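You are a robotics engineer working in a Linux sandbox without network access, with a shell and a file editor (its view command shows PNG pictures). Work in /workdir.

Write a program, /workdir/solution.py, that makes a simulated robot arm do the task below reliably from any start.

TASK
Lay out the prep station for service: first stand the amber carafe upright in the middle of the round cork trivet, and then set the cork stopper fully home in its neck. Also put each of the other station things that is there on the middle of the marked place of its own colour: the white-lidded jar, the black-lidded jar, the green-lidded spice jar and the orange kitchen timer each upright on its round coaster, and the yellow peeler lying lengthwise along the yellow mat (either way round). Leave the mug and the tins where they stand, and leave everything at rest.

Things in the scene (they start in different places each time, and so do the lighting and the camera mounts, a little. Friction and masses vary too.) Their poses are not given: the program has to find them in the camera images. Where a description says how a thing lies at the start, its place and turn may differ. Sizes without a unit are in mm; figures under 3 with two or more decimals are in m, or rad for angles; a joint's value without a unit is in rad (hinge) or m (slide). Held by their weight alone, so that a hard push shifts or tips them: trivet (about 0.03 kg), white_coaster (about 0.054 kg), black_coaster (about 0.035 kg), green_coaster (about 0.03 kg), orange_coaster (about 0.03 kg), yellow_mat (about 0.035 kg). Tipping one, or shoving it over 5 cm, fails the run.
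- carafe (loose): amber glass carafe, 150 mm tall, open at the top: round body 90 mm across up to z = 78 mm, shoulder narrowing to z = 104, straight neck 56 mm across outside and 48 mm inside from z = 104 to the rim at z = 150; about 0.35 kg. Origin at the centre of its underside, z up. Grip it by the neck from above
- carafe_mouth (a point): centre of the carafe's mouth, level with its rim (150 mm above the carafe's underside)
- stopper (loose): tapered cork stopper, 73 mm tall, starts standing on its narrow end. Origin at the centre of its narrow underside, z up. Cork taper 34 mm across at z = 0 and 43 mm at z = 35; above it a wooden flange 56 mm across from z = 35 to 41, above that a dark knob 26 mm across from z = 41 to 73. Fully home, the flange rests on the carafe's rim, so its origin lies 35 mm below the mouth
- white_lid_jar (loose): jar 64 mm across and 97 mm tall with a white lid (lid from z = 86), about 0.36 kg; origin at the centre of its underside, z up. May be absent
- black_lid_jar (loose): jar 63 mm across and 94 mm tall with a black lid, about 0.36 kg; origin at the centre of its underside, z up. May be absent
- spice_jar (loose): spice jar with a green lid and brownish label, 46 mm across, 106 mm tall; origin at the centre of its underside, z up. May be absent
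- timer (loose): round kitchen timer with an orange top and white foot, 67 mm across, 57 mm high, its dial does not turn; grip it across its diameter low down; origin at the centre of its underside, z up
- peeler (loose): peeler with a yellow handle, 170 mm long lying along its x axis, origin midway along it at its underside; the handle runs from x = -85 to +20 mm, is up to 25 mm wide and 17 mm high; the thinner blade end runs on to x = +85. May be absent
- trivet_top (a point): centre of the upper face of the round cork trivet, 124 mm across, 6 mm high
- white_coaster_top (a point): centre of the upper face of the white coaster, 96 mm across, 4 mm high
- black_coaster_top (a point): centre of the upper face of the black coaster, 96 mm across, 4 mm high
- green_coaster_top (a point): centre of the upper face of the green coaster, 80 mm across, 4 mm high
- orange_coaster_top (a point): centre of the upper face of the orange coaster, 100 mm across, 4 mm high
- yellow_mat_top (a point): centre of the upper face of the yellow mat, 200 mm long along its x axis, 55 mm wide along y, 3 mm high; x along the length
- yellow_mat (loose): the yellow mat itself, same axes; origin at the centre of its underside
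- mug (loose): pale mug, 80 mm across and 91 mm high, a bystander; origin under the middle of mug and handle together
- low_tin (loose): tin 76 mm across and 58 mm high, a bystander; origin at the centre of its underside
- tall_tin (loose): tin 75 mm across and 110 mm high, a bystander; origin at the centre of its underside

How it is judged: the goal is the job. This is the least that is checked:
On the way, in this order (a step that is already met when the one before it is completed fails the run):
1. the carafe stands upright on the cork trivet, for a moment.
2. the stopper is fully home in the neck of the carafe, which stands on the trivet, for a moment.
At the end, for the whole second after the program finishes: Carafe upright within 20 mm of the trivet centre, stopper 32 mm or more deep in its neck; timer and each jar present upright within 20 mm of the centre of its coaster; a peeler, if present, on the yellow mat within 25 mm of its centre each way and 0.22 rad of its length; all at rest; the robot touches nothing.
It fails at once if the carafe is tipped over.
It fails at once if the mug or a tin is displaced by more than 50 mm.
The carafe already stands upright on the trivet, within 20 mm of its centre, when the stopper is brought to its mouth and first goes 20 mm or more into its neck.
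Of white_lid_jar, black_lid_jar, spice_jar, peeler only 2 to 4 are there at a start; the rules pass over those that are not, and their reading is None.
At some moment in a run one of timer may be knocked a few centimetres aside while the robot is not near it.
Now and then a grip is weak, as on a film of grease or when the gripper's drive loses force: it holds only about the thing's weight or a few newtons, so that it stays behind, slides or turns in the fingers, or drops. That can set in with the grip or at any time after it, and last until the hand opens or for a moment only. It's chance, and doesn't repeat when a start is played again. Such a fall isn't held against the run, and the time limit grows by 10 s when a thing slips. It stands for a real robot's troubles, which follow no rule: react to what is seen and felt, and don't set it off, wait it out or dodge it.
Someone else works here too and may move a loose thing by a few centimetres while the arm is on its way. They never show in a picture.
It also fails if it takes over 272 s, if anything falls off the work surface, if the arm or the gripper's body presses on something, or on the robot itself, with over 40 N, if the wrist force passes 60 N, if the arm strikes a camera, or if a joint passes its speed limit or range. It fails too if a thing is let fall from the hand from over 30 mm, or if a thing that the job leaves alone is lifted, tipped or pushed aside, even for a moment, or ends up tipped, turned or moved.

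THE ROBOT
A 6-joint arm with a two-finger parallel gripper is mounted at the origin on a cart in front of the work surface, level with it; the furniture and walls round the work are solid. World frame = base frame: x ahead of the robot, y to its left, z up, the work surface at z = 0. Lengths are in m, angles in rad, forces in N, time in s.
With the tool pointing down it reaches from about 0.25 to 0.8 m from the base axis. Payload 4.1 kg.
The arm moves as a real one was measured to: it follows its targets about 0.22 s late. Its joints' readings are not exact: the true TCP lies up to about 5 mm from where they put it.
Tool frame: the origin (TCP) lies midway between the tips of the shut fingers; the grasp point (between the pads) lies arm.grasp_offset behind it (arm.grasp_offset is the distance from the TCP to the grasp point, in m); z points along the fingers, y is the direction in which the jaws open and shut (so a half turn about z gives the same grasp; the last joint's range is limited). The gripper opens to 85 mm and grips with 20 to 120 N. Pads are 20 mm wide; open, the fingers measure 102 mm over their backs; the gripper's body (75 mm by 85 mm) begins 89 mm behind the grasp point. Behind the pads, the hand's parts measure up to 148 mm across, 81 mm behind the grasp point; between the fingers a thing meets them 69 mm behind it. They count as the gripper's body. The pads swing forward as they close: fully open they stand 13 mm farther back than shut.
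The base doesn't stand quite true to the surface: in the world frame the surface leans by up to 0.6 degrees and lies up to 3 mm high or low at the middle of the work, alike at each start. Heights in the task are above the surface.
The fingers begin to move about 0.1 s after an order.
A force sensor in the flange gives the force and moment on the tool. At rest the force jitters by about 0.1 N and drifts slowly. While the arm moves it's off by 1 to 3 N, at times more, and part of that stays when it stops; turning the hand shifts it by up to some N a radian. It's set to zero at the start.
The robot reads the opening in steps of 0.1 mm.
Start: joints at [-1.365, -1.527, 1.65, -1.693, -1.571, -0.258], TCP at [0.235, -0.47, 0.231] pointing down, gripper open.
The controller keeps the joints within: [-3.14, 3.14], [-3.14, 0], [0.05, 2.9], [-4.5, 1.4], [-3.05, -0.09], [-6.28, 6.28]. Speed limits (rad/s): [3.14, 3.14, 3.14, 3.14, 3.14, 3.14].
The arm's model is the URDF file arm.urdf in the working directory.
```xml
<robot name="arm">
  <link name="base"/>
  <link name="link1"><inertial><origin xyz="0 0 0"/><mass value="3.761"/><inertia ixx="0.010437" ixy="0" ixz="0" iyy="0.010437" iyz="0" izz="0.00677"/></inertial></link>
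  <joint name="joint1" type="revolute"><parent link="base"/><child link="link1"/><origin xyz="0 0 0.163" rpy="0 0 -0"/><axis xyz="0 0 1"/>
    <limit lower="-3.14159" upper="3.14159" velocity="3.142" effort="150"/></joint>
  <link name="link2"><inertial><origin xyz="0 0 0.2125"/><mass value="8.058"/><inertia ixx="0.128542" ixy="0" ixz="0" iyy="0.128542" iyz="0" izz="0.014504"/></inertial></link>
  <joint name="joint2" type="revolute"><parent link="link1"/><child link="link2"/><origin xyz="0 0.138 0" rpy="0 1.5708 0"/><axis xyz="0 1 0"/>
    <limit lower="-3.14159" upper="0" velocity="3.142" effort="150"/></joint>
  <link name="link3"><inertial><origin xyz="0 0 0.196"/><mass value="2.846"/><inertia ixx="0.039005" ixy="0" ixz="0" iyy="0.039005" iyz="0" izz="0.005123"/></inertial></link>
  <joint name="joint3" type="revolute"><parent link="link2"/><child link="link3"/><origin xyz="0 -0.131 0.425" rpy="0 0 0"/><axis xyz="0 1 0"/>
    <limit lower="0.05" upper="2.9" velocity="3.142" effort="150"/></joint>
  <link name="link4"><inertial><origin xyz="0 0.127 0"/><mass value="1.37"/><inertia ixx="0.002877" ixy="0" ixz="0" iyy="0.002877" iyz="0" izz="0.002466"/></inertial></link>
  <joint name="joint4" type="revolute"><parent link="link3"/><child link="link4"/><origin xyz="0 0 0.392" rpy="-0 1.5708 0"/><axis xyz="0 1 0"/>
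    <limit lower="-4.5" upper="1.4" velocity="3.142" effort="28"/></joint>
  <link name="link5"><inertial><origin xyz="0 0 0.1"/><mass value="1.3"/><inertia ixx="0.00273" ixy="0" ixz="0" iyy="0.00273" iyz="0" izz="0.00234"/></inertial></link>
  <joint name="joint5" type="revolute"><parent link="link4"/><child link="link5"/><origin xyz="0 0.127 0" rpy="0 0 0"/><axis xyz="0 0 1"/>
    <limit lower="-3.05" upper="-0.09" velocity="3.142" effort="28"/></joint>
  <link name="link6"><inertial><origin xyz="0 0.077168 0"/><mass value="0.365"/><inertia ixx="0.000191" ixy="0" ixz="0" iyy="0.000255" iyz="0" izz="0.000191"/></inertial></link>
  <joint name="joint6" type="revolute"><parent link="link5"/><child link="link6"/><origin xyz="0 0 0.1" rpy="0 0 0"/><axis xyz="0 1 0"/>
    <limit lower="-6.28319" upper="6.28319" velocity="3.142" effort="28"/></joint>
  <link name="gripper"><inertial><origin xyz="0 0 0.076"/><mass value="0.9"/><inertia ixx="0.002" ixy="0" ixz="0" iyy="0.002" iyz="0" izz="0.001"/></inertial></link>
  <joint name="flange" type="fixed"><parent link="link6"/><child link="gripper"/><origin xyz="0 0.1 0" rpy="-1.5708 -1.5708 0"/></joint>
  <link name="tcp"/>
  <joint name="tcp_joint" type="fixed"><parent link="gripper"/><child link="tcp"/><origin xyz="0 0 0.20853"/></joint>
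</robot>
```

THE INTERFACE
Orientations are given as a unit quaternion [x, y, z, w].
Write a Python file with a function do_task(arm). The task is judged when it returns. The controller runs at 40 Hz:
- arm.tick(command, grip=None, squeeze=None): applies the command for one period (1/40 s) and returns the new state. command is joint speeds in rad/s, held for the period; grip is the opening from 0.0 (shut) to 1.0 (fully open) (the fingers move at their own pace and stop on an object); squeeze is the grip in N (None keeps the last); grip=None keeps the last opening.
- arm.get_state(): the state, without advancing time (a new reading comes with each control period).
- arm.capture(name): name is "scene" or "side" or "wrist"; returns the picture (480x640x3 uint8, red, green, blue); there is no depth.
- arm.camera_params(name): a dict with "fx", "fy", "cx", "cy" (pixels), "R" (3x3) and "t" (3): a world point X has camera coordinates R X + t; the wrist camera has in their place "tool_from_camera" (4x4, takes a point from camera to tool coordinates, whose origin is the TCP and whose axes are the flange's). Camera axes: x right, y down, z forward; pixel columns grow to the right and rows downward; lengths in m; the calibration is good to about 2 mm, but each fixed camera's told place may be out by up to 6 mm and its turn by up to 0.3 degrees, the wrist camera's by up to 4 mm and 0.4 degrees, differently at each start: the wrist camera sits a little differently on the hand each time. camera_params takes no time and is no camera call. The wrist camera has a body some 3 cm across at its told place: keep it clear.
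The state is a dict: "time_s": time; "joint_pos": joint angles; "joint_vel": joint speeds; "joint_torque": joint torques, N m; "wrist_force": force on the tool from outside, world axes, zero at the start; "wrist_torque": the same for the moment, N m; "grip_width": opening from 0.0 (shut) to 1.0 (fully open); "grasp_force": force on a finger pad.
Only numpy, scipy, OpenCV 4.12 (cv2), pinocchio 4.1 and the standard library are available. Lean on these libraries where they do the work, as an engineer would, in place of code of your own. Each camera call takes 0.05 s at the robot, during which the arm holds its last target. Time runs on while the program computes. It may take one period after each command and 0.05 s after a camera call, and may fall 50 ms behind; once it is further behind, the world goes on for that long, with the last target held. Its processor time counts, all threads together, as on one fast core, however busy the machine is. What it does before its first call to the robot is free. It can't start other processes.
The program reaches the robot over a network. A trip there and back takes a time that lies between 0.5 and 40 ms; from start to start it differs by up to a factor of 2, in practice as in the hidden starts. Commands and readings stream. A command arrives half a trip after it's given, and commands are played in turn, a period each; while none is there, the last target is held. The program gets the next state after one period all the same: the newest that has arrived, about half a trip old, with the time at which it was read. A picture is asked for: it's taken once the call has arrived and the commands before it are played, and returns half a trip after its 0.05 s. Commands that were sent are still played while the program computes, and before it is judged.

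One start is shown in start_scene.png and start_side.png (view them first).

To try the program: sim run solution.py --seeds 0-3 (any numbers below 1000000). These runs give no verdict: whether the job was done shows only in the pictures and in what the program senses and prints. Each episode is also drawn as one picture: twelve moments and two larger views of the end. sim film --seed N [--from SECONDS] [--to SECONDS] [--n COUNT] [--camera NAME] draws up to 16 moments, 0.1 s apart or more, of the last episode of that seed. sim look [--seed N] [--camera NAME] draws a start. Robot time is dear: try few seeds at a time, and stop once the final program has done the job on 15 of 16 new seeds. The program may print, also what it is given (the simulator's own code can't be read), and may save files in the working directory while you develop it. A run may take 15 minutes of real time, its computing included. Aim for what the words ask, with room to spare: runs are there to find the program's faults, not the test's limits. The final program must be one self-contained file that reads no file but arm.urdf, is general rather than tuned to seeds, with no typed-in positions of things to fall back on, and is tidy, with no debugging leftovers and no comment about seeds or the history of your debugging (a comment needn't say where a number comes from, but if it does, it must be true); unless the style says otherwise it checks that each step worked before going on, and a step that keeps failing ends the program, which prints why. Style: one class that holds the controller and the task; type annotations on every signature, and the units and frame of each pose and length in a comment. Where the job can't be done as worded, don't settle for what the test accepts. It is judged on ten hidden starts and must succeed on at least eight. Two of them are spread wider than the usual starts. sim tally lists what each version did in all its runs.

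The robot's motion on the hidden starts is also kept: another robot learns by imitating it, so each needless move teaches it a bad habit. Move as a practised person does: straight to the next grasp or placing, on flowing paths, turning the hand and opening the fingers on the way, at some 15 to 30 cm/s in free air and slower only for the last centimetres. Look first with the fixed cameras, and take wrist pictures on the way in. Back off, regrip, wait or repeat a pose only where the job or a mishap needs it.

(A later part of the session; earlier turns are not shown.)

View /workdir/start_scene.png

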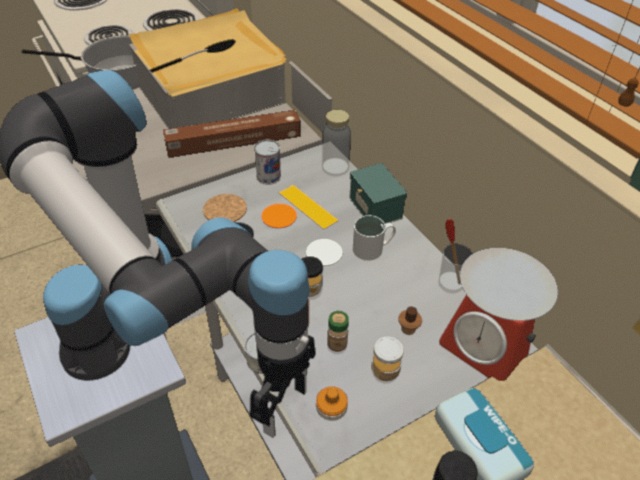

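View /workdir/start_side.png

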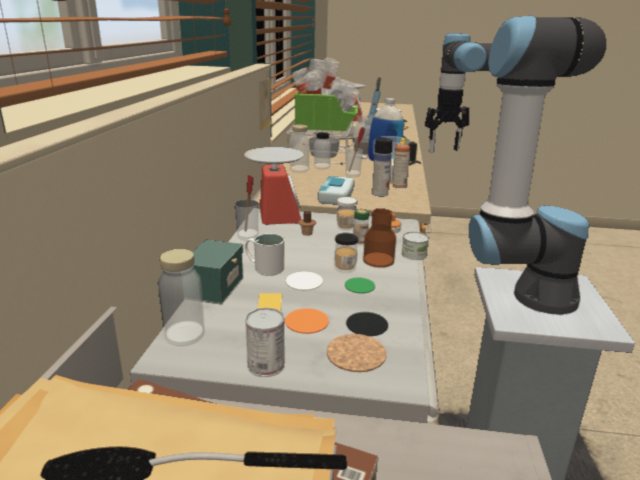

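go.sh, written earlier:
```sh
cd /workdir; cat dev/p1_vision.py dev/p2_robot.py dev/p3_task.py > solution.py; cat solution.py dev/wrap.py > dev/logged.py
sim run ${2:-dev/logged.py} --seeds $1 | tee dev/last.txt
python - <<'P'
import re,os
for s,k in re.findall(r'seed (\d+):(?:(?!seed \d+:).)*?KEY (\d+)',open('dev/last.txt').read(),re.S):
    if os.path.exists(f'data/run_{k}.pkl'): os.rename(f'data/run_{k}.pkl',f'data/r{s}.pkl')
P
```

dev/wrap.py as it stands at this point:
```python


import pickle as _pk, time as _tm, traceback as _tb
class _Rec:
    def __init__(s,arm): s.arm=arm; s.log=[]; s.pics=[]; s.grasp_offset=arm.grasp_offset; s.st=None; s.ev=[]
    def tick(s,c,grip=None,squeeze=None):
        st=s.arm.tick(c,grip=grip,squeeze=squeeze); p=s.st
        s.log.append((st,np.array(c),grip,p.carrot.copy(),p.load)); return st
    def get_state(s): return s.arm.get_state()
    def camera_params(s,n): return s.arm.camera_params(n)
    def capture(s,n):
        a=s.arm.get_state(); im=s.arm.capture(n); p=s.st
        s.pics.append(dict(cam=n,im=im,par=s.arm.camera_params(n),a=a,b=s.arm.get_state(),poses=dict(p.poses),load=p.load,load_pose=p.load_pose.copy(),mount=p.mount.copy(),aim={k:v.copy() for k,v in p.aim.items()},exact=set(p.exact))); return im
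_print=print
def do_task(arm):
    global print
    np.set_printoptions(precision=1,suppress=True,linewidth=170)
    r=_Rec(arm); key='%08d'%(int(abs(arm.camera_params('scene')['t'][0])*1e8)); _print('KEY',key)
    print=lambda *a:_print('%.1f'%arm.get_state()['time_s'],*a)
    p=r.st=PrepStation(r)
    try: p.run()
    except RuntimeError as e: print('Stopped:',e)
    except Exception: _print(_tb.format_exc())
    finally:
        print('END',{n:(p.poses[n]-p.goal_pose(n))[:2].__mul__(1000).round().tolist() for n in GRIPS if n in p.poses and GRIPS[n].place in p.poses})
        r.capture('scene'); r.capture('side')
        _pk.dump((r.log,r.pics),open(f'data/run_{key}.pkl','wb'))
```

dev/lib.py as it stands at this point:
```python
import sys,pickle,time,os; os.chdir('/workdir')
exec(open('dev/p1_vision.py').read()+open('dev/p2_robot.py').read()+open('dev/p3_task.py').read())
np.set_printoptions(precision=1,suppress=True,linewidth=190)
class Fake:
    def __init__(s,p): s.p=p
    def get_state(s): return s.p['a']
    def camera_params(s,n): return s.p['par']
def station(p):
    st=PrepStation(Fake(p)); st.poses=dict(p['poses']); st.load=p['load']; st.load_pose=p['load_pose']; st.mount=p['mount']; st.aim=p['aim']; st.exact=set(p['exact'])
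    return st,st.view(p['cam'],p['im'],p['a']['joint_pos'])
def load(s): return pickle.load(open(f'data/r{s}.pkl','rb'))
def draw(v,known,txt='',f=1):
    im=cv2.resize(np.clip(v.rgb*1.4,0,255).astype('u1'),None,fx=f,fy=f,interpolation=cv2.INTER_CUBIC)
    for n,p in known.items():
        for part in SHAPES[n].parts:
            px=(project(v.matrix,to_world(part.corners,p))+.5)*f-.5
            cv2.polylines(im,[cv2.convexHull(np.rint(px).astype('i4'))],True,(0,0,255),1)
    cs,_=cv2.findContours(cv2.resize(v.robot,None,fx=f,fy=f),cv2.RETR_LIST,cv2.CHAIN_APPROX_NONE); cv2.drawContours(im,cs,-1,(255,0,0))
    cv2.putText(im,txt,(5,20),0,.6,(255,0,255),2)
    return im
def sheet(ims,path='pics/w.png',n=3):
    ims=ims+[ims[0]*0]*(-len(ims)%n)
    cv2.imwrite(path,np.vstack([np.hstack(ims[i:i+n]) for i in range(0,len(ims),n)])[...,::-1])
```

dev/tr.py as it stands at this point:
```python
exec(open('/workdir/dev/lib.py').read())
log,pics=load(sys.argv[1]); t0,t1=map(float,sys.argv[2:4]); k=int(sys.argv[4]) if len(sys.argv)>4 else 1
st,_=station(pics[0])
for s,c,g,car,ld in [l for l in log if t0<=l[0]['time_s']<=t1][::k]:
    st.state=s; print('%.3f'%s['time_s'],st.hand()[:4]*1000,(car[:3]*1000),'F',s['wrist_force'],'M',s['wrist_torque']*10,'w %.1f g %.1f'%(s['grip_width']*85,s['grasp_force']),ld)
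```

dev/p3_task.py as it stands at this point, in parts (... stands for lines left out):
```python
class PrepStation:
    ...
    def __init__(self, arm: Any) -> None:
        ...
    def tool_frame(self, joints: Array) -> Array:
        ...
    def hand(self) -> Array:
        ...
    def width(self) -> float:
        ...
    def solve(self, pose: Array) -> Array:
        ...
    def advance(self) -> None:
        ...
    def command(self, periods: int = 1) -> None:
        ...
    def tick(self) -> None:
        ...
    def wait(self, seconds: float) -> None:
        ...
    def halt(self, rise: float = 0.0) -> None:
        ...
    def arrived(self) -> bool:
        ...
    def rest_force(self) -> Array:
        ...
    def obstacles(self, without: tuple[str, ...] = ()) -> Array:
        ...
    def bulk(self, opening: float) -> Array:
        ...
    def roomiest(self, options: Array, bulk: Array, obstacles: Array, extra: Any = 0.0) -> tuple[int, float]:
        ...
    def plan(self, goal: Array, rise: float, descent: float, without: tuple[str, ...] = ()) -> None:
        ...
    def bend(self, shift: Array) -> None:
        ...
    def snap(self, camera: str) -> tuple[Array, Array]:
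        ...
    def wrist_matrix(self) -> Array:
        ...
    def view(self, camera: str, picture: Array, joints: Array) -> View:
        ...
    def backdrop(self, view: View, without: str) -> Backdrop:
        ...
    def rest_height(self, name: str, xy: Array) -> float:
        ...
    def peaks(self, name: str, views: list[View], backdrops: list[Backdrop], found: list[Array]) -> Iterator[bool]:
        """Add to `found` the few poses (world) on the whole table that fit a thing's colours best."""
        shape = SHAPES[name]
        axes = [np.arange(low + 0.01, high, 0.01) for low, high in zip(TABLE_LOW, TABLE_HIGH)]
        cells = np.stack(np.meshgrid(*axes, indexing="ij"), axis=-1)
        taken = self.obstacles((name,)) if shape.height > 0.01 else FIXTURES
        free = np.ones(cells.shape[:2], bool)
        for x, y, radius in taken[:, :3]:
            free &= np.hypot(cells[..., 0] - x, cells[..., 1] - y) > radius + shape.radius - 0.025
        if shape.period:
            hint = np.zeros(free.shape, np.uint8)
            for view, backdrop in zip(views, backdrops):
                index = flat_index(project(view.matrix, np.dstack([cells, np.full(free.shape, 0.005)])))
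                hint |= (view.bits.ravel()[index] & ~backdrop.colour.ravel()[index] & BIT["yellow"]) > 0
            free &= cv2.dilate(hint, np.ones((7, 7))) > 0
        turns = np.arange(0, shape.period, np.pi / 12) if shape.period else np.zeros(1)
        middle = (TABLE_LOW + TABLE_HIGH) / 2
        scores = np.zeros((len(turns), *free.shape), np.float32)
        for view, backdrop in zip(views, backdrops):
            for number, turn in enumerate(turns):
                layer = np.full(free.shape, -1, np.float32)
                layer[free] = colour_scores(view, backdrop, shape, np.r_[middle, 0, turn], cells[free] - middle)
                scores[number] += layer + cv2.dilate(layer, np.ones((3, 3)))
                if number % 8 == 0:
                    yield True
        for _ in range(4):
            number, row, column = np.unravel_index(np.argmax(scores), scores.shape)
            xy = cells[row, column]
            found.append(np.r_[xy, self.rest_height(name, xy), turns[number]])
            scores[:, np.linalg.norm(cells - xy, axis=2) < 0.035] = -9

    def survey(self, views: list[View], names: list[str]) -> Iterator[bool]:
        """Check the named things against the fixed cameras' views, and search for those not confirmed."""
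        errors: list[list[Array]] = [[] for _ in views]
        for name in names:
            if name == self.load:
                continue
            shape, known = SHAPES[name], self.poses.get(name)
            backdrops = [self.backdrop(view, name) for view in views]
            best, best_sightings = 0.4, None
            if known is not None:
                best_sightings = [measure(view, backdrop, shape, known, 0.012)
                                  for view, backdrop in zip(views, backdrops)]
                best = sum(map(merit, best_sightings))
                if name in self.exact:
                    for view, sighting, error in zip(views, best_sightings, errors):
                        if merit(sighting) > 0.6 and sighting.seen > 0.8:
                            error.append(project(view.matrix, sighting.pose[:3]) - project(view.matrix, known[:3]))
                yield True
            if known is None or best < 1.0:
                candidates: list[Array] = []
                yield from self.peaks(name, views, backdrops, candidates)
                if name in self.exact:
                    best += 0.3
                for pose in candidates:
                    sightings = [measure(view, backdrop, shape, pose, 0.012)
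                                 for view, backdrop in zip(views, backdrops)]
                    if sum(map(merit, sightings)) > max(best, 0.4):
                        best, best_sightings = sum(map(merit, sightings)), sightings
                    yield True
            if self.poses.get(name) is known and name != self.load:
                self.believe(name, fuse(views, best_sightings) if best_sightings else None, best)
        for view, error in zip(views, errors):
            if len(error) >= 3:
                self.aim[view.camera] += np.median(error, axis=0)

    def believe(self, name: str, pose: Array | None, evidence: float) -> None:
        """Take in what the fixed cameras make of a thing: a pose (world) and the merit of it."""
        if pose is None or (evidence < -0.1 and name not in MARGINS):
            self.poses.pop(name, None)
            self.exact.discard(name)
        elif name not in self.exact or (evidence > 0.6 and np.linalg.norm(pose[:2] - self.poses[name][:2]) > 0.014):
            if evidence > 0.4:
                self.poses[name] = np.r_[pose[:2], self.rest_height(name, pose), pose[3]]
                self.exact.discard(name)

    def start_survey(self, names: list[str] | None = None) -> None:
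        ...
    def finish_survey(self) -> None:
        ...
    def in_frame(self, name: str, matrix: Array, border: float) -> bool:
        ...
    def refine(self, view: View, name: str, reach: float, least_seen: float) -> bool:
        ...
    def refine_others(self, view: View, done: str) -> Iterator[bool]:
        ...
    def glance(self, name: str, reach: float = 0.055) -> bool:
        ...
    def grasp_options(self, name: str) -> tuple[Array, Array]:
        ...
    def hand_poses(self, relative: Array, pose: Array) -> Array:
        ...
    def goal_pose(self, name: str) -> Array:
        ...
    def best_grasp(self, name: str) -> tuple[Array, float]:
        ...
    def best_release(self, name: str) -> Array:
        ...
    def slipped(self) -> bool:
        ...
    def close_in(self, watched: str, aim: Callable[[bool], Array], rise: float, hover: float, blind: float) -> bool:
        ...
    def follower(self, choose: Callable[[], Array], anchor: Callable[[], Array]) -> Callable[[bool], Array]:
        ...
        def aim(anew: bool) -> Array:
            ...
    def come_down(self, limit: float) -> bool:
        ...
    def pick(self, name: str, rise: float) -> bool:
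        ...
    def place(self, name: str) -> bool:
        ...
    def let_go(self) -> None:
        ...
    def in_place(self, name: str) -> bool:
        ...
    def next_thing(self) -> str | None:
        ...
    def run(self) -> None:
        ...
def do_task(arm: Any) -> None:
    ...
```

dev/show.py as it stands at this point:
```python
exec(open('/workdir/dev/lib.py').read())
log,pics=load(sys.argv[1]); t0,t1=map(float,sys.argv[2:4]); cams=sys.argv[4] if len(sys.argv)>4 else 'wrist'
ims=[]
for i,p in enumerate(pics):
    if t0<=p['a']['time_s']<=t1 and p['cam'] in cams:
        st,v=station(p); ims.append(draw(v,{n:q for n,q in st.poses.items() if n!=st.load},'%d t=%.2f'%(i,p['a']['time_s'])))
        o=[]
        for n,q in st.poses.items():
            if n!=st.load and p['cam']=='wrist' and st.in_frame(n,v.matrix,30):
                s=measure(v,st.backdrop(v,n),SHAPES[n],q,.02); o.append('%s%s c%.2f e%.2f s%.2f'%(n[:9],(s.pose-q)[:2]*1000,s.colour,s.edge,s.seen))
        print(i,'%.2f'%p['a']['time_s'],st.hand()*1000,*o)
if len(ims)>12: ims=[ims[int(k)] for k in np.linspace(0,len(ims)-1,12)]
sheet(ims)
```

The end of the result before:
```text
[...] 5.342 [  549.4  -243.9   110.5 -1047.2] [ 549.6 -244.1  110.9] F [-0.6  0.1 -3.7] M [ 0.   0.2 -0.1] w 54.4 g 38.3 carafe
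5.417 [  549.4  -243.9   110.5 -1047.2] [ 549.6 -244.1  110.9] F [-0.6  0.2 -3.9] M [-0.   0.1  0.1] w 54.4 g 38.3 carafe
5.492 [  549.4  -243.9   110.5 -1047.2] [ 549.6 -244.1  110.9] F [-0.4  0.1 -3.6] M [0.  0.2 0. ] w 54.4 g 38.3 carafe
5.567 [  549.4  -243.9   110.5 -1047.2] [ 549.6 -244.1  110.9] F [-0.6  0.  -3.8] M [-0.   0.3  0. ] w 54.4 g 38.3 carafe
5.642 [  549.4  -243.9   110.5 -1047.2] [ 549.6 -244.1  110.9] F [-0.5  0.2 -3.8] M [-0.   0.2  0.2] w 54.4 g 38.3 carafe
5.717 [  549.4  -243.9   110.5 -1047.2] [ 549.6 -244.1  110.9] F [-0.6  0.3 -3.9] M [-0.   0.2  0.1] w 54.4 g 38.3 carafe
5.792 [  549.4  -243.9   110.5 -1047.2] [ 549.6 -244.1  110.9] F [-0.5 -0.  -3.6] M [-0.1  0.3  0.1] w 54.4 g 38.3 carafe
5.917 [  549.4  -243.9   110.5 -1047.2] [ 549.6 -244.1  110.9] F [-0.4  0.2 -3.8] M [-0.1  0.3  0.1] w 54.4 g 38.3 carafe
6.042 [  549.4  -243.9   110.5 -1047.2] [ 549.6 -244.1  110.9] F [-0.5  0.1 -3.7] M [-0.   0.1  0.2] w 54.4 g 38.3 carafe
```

```bash
cd /workdir; python - <<'E'
s=open('dev/wrap.py').read()
s=s.replace("s.log.append((st,np.array(c),grip,p.carrot.copy(),p.load))","s.put((st,np.array(c),grip,p.carrot.copy(),p.load))").replace("s.pics.append(dict","s.put(dict")
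s=s.replace("    def get_state","    def put(s,x): _pk.dump(x,s.f); s.f.flush()\n    def get_state")
s=s.replace("_print('KEY',key)","_print('KEY',key); r.f=open(f'data/run_{key}.pkl','wb')").replace("        _pk.dump((r.log,r.pics),open(f'data/run_{key}.pkl','wb'))\n","")
s=s.replace("    def capture(s,n):\n","    def capture(s,n):\n")
open('dev/wrap.py','w').write(s)
s=open('dev/lib.py').read()
s=s.replace("def load(s): return pickle.load(open(f'data/r{s}.pkl','rb'))","""def load(s):
    f=open(f'data/r{s}.pkl','rb'); a=[]
    try:
        while 1: a.append(pickle.load(f))
    except Exception: pass
    if len(a)==1: return a[0]
    return [x for x in a if isinstance(x,tuple)],[x for x in a if isinstance(x,dict)]""")
open('dev/lib.py','w').write(s)
s=open('dev/p3_task.py').read()
s=s.replace('''        errors: list[list[Array]] = [[] for _ in views]
''','''        for view in views:
            yield from self.align(view)
''')
a=s.index("                if name in self.exact:\n                    for view, sighting"); b=s.index("                yield True\n            if known is None")
s=s[:a]+s[b:]
a=s.index("        for view, error in zip(views, errors)"); b=s.index("\n    def believe")
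s=s[:a]+s[b:]
s=s.replace('''    def survey(self''','''    def align(self, view: View) -> Iterator[bool]:
        """Correct a fixed camera's aim, in this view too, by the things that were measured from close by."""
        errors = []
        for number, name in enumerate(sorted(self.exact - {self.load})):
            if name in self.exact:
                known = self.poses[name]
                sighting = measure(view, self.backdrop(view, name), SHAPES[name], known, 0.012)
                if merit(sighting) > 0.6 and sighting.seen > 0.8:
                    errors.append(project(view.matrix, sighting.pose[:3]) - project(view.matrix, known[:3]))
            if number % 3 == 2:
                yield True
        if len(errors) >= 2:
            self.aim[view.camera] += np.median(errors, axis=0)
            view.matrix[:2] += np.outer(np.median(errors, axis=0), view.matrix[2])

    def survey(self''')
open('dev/p3_task.py','w').write(s)
E
bash dev/go.sh 0,2,4,5
```

```text
seed 0: ran (36.6 s, 0.8 s of it while the program computed)
  peaks (forces smoothed over 0.04 s; joint_speed as a share of its limit): {'wrist_N': 8.52, 'joint_speed': 0.28}
  printed:
    KEY 47830950
    1.1 0.3 carafe
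    8.3 carafe touch True [-0.2 -0.   0.2]
    8.6   off [   0.1    0.1    0.  -654.5]
    8.6 8.6 stopper
    16.9 stopper touch True [-0.   0.  -0.1]
    17.2   off [ -0.8  -0.6   0.  785.4]
    17.2 17.2 peeler
    26.9 peeler touch True [-0.  0.  0.]
    27.2   off [  0.9  -5.7  -0.  -17.3]
    27.2 27.2 timer
    34.9 timer touch True [-0.1 -0.   0.1]
    35.2   off [  0.5   0.8   0.  523.6]
    35.2 35.2 peeler
    35.2 Stopped: peeler would not stay on its place
    35.2 END {'carafe': [-1.0, 9.0], 'stopper': [-1.0, -1.0], 'peeler': [-5.0, 31.0], 'spice_jar': [18.0, -269.0], 'white_lid_jar': [-82.0, -442.0], 'black_lid_jar': [9.0, -332.0], 'timer': [0.0, 1.0]}
seed 2: ran (48.48 s, 0.78 s of it while the program computed)
  peaks (forces smoothed over 0.04 s; joint_speed as a share of its limit): {'wrist_N': 10.84, 'joint_speed': 0.27}; upsets: ['carafe was moved 19 mm at 2.3 s']
  printed:
    KEY 49266018
    1.0 0.3 carafe
    8.8 carafe touch True [-0.2  0.1 -0.3]
    9.2   off [    0.5    -0.4     0.  -1047.2]
    9.2 9.2 stopper
    15.1 stopper touch True [-0.   0.  -0.4]
    15.4   off [-1.1  1.1  0.   0. ]
    15.4 15.4 black_lid_jar
    21.8 black_lid_jar touch True [-0.2 -0.   0.4]
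    22.1   off [  -0.7    0.8   -0.  -916.3]
    22.1 22.1 white_lid_jar
    28.6 white_lid_jar touch True [-0.1 -0.   0.1]
    28.9   off [   0.4   -0.     0.  -654.5]
    28.9 28.9 spice_jar
    37.5 spice_jar touch True [ 0.   0.  -0.3]
    37.8   off [   1.    -1.1    0.  -654.5]
    37.8 37.8 timer
    45.5 timer touch True [-0.1 -0.  -0.2]
    45.8   off [ 0.9 -0.   0.   0. ]
    47.1 END {'carafe': [-1.0, 1.0], 'stopper': [-1.0, 1.0], 'spice_jar': [1.0, -1.0], 'white_lid_jar': [0.0, -0.0], 'black_lid_jar': [-1.0, 1.0], 'timer': [1.0, -0.0]}
seed 4: ran (38.07 s, 0.73 s of it while the program computed)
  peaks (forces smoothed over 0.04 s; joint_speed as a share of its limit): {'wrist_N': 12.65, 'joint_speed': 0.19}
  printed:
    KEY 49838068
    1.0 0.3 carafe
    7.7 carafe touch True [-0.2  0.1 -0.3]
    8.1   off [    0.5     0.4     0.  -1047.2]
    8.1 8.1 stopper
    13.4 stopper touch True [ 0.  -0.2  1. ]
    13.8   off [-2.4 -4.4  0.  -0.1]
    13.8 13.8 black_lid_jar
    20.3 black_lid_jar touch True [-0.1 -0.   0.3]
    20.6   off [  -0.1   -0.    -0.  -523.6]
    20.6 20.6 timer
    28.0 timer touch True [-0.1  0.  -0. ]
    28.4   off [   0.6   -0.     0.  -523.6]
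    28.4 28.4 white_lid_jar
    35.1 white_lid_jar touch True [-0.2  0.   0. ]
    35.4   off [   1.6   -0.4    0.  -523.6]
    36.7 END {'carafe': [1.0, 0.0], 'stopper': [-2.0, -4.0], 'white_lid_jar': [2.0, -0.0], 'black_lid_jar': [-0.0, -0.0], 'timer': [1.0, -0.0]}
seed 5: ran (50.95 s, 0.77 s of it while the program computed)
  peaks (forces smoothed over 0.04 s; joint_speed as a share of its limit): {'wrist_N': 35.5, 'joint_speed': 0.32}; upsets: ['timer knocked at 22.1 s']
  printed:
    KEY 49235724
    1.0 0.3 carafe
    7.2 carafe touch True [-0.2 -0.   0.2]
    7.6   off [  -0.5   -0.3   -0.  -785.4]
    7.6 7.6 stopper
    14.7 stopper touch True [ 0.   0.  -0.3]
    15.1   off [-0.8  0.6  0.   0. ]
    15.1 15.1 white_lid_jar
    22.9 white_lid_jar touch True [-0.1  0.  -0.3]
    23.3   off [  -2.6    1.6   -0.  -785.4]
    23.3 23.3 black_lid_jar
    31.0 black_lid_jar touch True [-0.2 -0.1  1. ]
    31.3   off [   0.3    0.9    0.  -130.9]
    31.3 31.3 peeler
    39.4 peeler touch True [-0.1  0.  -0. ]
    39.8   off [  -0.5    0.6   -0.  3141.6]
    39.8 39.8 timer
    47.9 timer touch True [-0.  -0.  -0.2]
    48.3   off [  1.5   0.3   0.  654.5]
    49.5 END {'carafe': [4.0, 5.0], 'stopper': [-1.0, 1.0], 'peeler': [-0.0, 1.0], 'white_lid_jar': [-3.0, 2.0], 'black_lid_jar': [0.0, 1.0], 'timer': [1.0, 0.0]}
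seed 0 drawn, picture: /workdir/pics/film_40_0.png
seed 2 drawn, picture: /workdir/pics/film_40_2.png
seed 4 drawn, picture: /workdir/pics/film_40_4.png
seed 5 drawn, picture: /workdir/pics/film_40_5.png
4 run
```

```bash
cd /workdir; cat > dev/peaks.py <<'E'
exec(open('/workdir/dev/lib.py').read())
for sd in sys.argv[1:]:
    log,pics=load(sd); F=np.array([l[0]['wrist_force'] for l in log]); t=np.array([l[0]['time_s'] for l in log]); n=np.abs(F[:,2])
    print(sd,'peaks',[(round(float(t[i]),1),round(float(F[i,2]))) for i in range(len(n)) if n[i]>14 and n[i]==n[max(0,i-20):i+20].max()], 'gaps',[(round(float(t[i]),1),round(float(d),2)) for i,d in enumerate(np.diff(t)) if d>.09])
    for nm,g in itertools.groupby(log,key=lambda l:l[4]):
        g=list(g)
        if nm: w=[l[0]['grip_width']*85 for l in g]; f=[l[0]['grasp_force'] for l in g]; print('   %-14s %.1f w %.1f-%.1f f %.0f-%.0f Fz %.1f'%(nm,g[0][0]['time_s'],min(w),max(w),min(f),max(f),np.median([l[0]['wrist_force'][2] for l in g])))
E
python dev/peaks.py 0 2 4 5; python dev/show.py 0 24 36 wristsceneside
```

View /workdir/pics/w.png

```text
0 peaks [] gaps [(0.3, 0.82)]
   carafe         4.5 w 54.4-54.4 f 38-39 Fz -3.3
   stopper        12.8 w 23.2-23.2 f 36-36 Fz -0.6
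   peeler         21.6 w 19.6-19.6 f 36-37 Fz -0.8
   timer          31.3 w 65.3-65.4 f 38-40 Fz -1.1
2 peaks [(18.2, 21)] gaps [(0.3, 0.8)]
   carafe         4.8 w 54.1-54.1 f 39-40 Fz -4.0
   stopper        12.2 w 23.2-23.2 f 35-36 Fz -0.5
   black_lid_jar  18.4 w 61.3-61.4 f 36-39 Fz -3.4
   white_lid_jar  25.5 w 61.5-61.6 f 39-40 Fz -3.7
   spice_jar      34.1 w 43.4-43.4 f 38-39 Fz -1.0
   timer          41.6 w 65.3-65.3 f 40-41 Fz -1.1
4 peaks [] gaps [(0.3, 0.76)]
   carafe         3.8 w 54.5-54.5 f 39-40 Fz -4.1
   stopper        10.8 w 23.2-23.2 f 35-35 Fz 0.0
   black_lid_jar  16.7 w 61.3-61.3 f 38-39 Fz -2.5
   timer          25.3 w 65.3-65.3 f 41-41 Fz -1.1
   white_lid_jar  32.5 w 61.5-61.6 f 38-40 Fz -3.7
5 peaks [(4.2, 21), (26.4, 38)] gaps [(0.3, 0.79)]
   carafe         4.3 w 53.4-53.4 f 39-40 Fz -4.1
   stopper        11.2 w 23.2-23.2 f 35-36 Fz -0.5
   white_lid_jar  19.7 w 61.5-61.6 f 38-39 Fz -2.9
   black_lid_jar  26.6 w 61.1-61.5 f 39-49 Fz -3.5
   peeler         35.9 w 19.5-19.5 f 36-36 Fz -0.6
   timer          44.1 w 65.3-65.3 f 39-40 Fz -1.1
23 24.03 [ 651.3  133.5   34.7 1743.6   -0.2] yellow_ma[0.  2.2] c0.38 e0.65 s0.52 orange_co[ 1.3 -1.6] c0.94 e0.74 s0.81
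24 24.43 [ 653.   128.4   34.2 1753.9   -0.2] yellow_ma[-2. 11.] c0.57 e0.74 s0.50 orange_co[ 1.3 -1.6] c0.89 e0.75 s0.75
25 24.84 [ 651.9  135.6   34.  1756.7   -0.1] yellow_ma[-1.8  8. ] c0.57 e0.75 s0.48 orange_co[ 1.3 -1.6] c1.00 e0.74 s0.83
26 25.27 [ 650.5  143.5   35.2 1758.2   -0. ] yellow_ma[-2.   8.6] c0.57 e0.75 s0.52 orange_co[ 1.3 -1.6] c1.00 e0.73 s1.00
27 25.69 [ 648.5  154.4   36.6 1759.9   -0. ] yellow_ma[  3.2 -15.4] c0.57 e0.72 s0.52 orange_co[ 1.3 -1.6] c1.00 e0.74 s1.00
28 26.88 [ 644.9  174.7    7.8 1760.6    0. ]
29 26.98 [ 645.   174.8    7.8 1760.6    0.1]
30 27.07 [ 644.8  174.7    7.7 1760.6    0. ] yellow_ma[0. 0.] c0.63 e0.56 s0.48 orange_co[ 1.6 -1.6] c1.00 e0.73 s1.00 peeler[ 0.2 -0. ] c0.18 e0.58 s0.76
31 29.46 [ 454.9 -212.    87.3  709.2    0. ] timer[-1.1 -2.4] c0.95 e0.57 s1.00 spice_jar[23.6 24.6] c-0.57 e0.07 s0.52
32 29.86 [ 424.9 -271.7   83.8  546.9   -0. ] timer[0. 0.] c0.94 e0.54 s1.00 low_tin[-1.5 -2.4] c0.29 e0.66 s0.26
33 33.41 [569.7  75.7  45.  523.6   0.1] orange_co[-0.2 -1.1] c1.00 e0.72 s1.00 green_coa[-1.9 -1.9] c0.56 e0.80 s0.56 black_coa[2.4 2.2] c0.28 e0.78 s0.38
34 33.83 [561.5 166.   39.8 523.9   0.1] yellow_ma[-1.2 -6.4] c0.82 e0.70 s0.73 orange_co[ 0.2 -1.6] c0.56 e0.78 s0.62 peeler[-2.8  9. ] c0.18 e0.55 s0.95
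35 34.89 [557.8 192.6   7.6 523.6  -0.1]
36 34.99 [557.9 192.6   7.5 523.6  -0.5]
37 35.09 [557.7 192.6   7.5 523.6   0.2] yellow_ma[-2.  11.2] c0.72 e0.57 s0.58 orange_co[0.  0.1] c0.39 e0.61 s0.71 timer[0.6 0.8] c0.18 e0.52 s1.00 peeler[-2.1  5.8] c0.16 e0.56 s0.78
38 35.20 [557.7 192.6   7.7 523.6   0.2]
39 35.25 [557.7 192.6   7.8 523.6   0.2]
```

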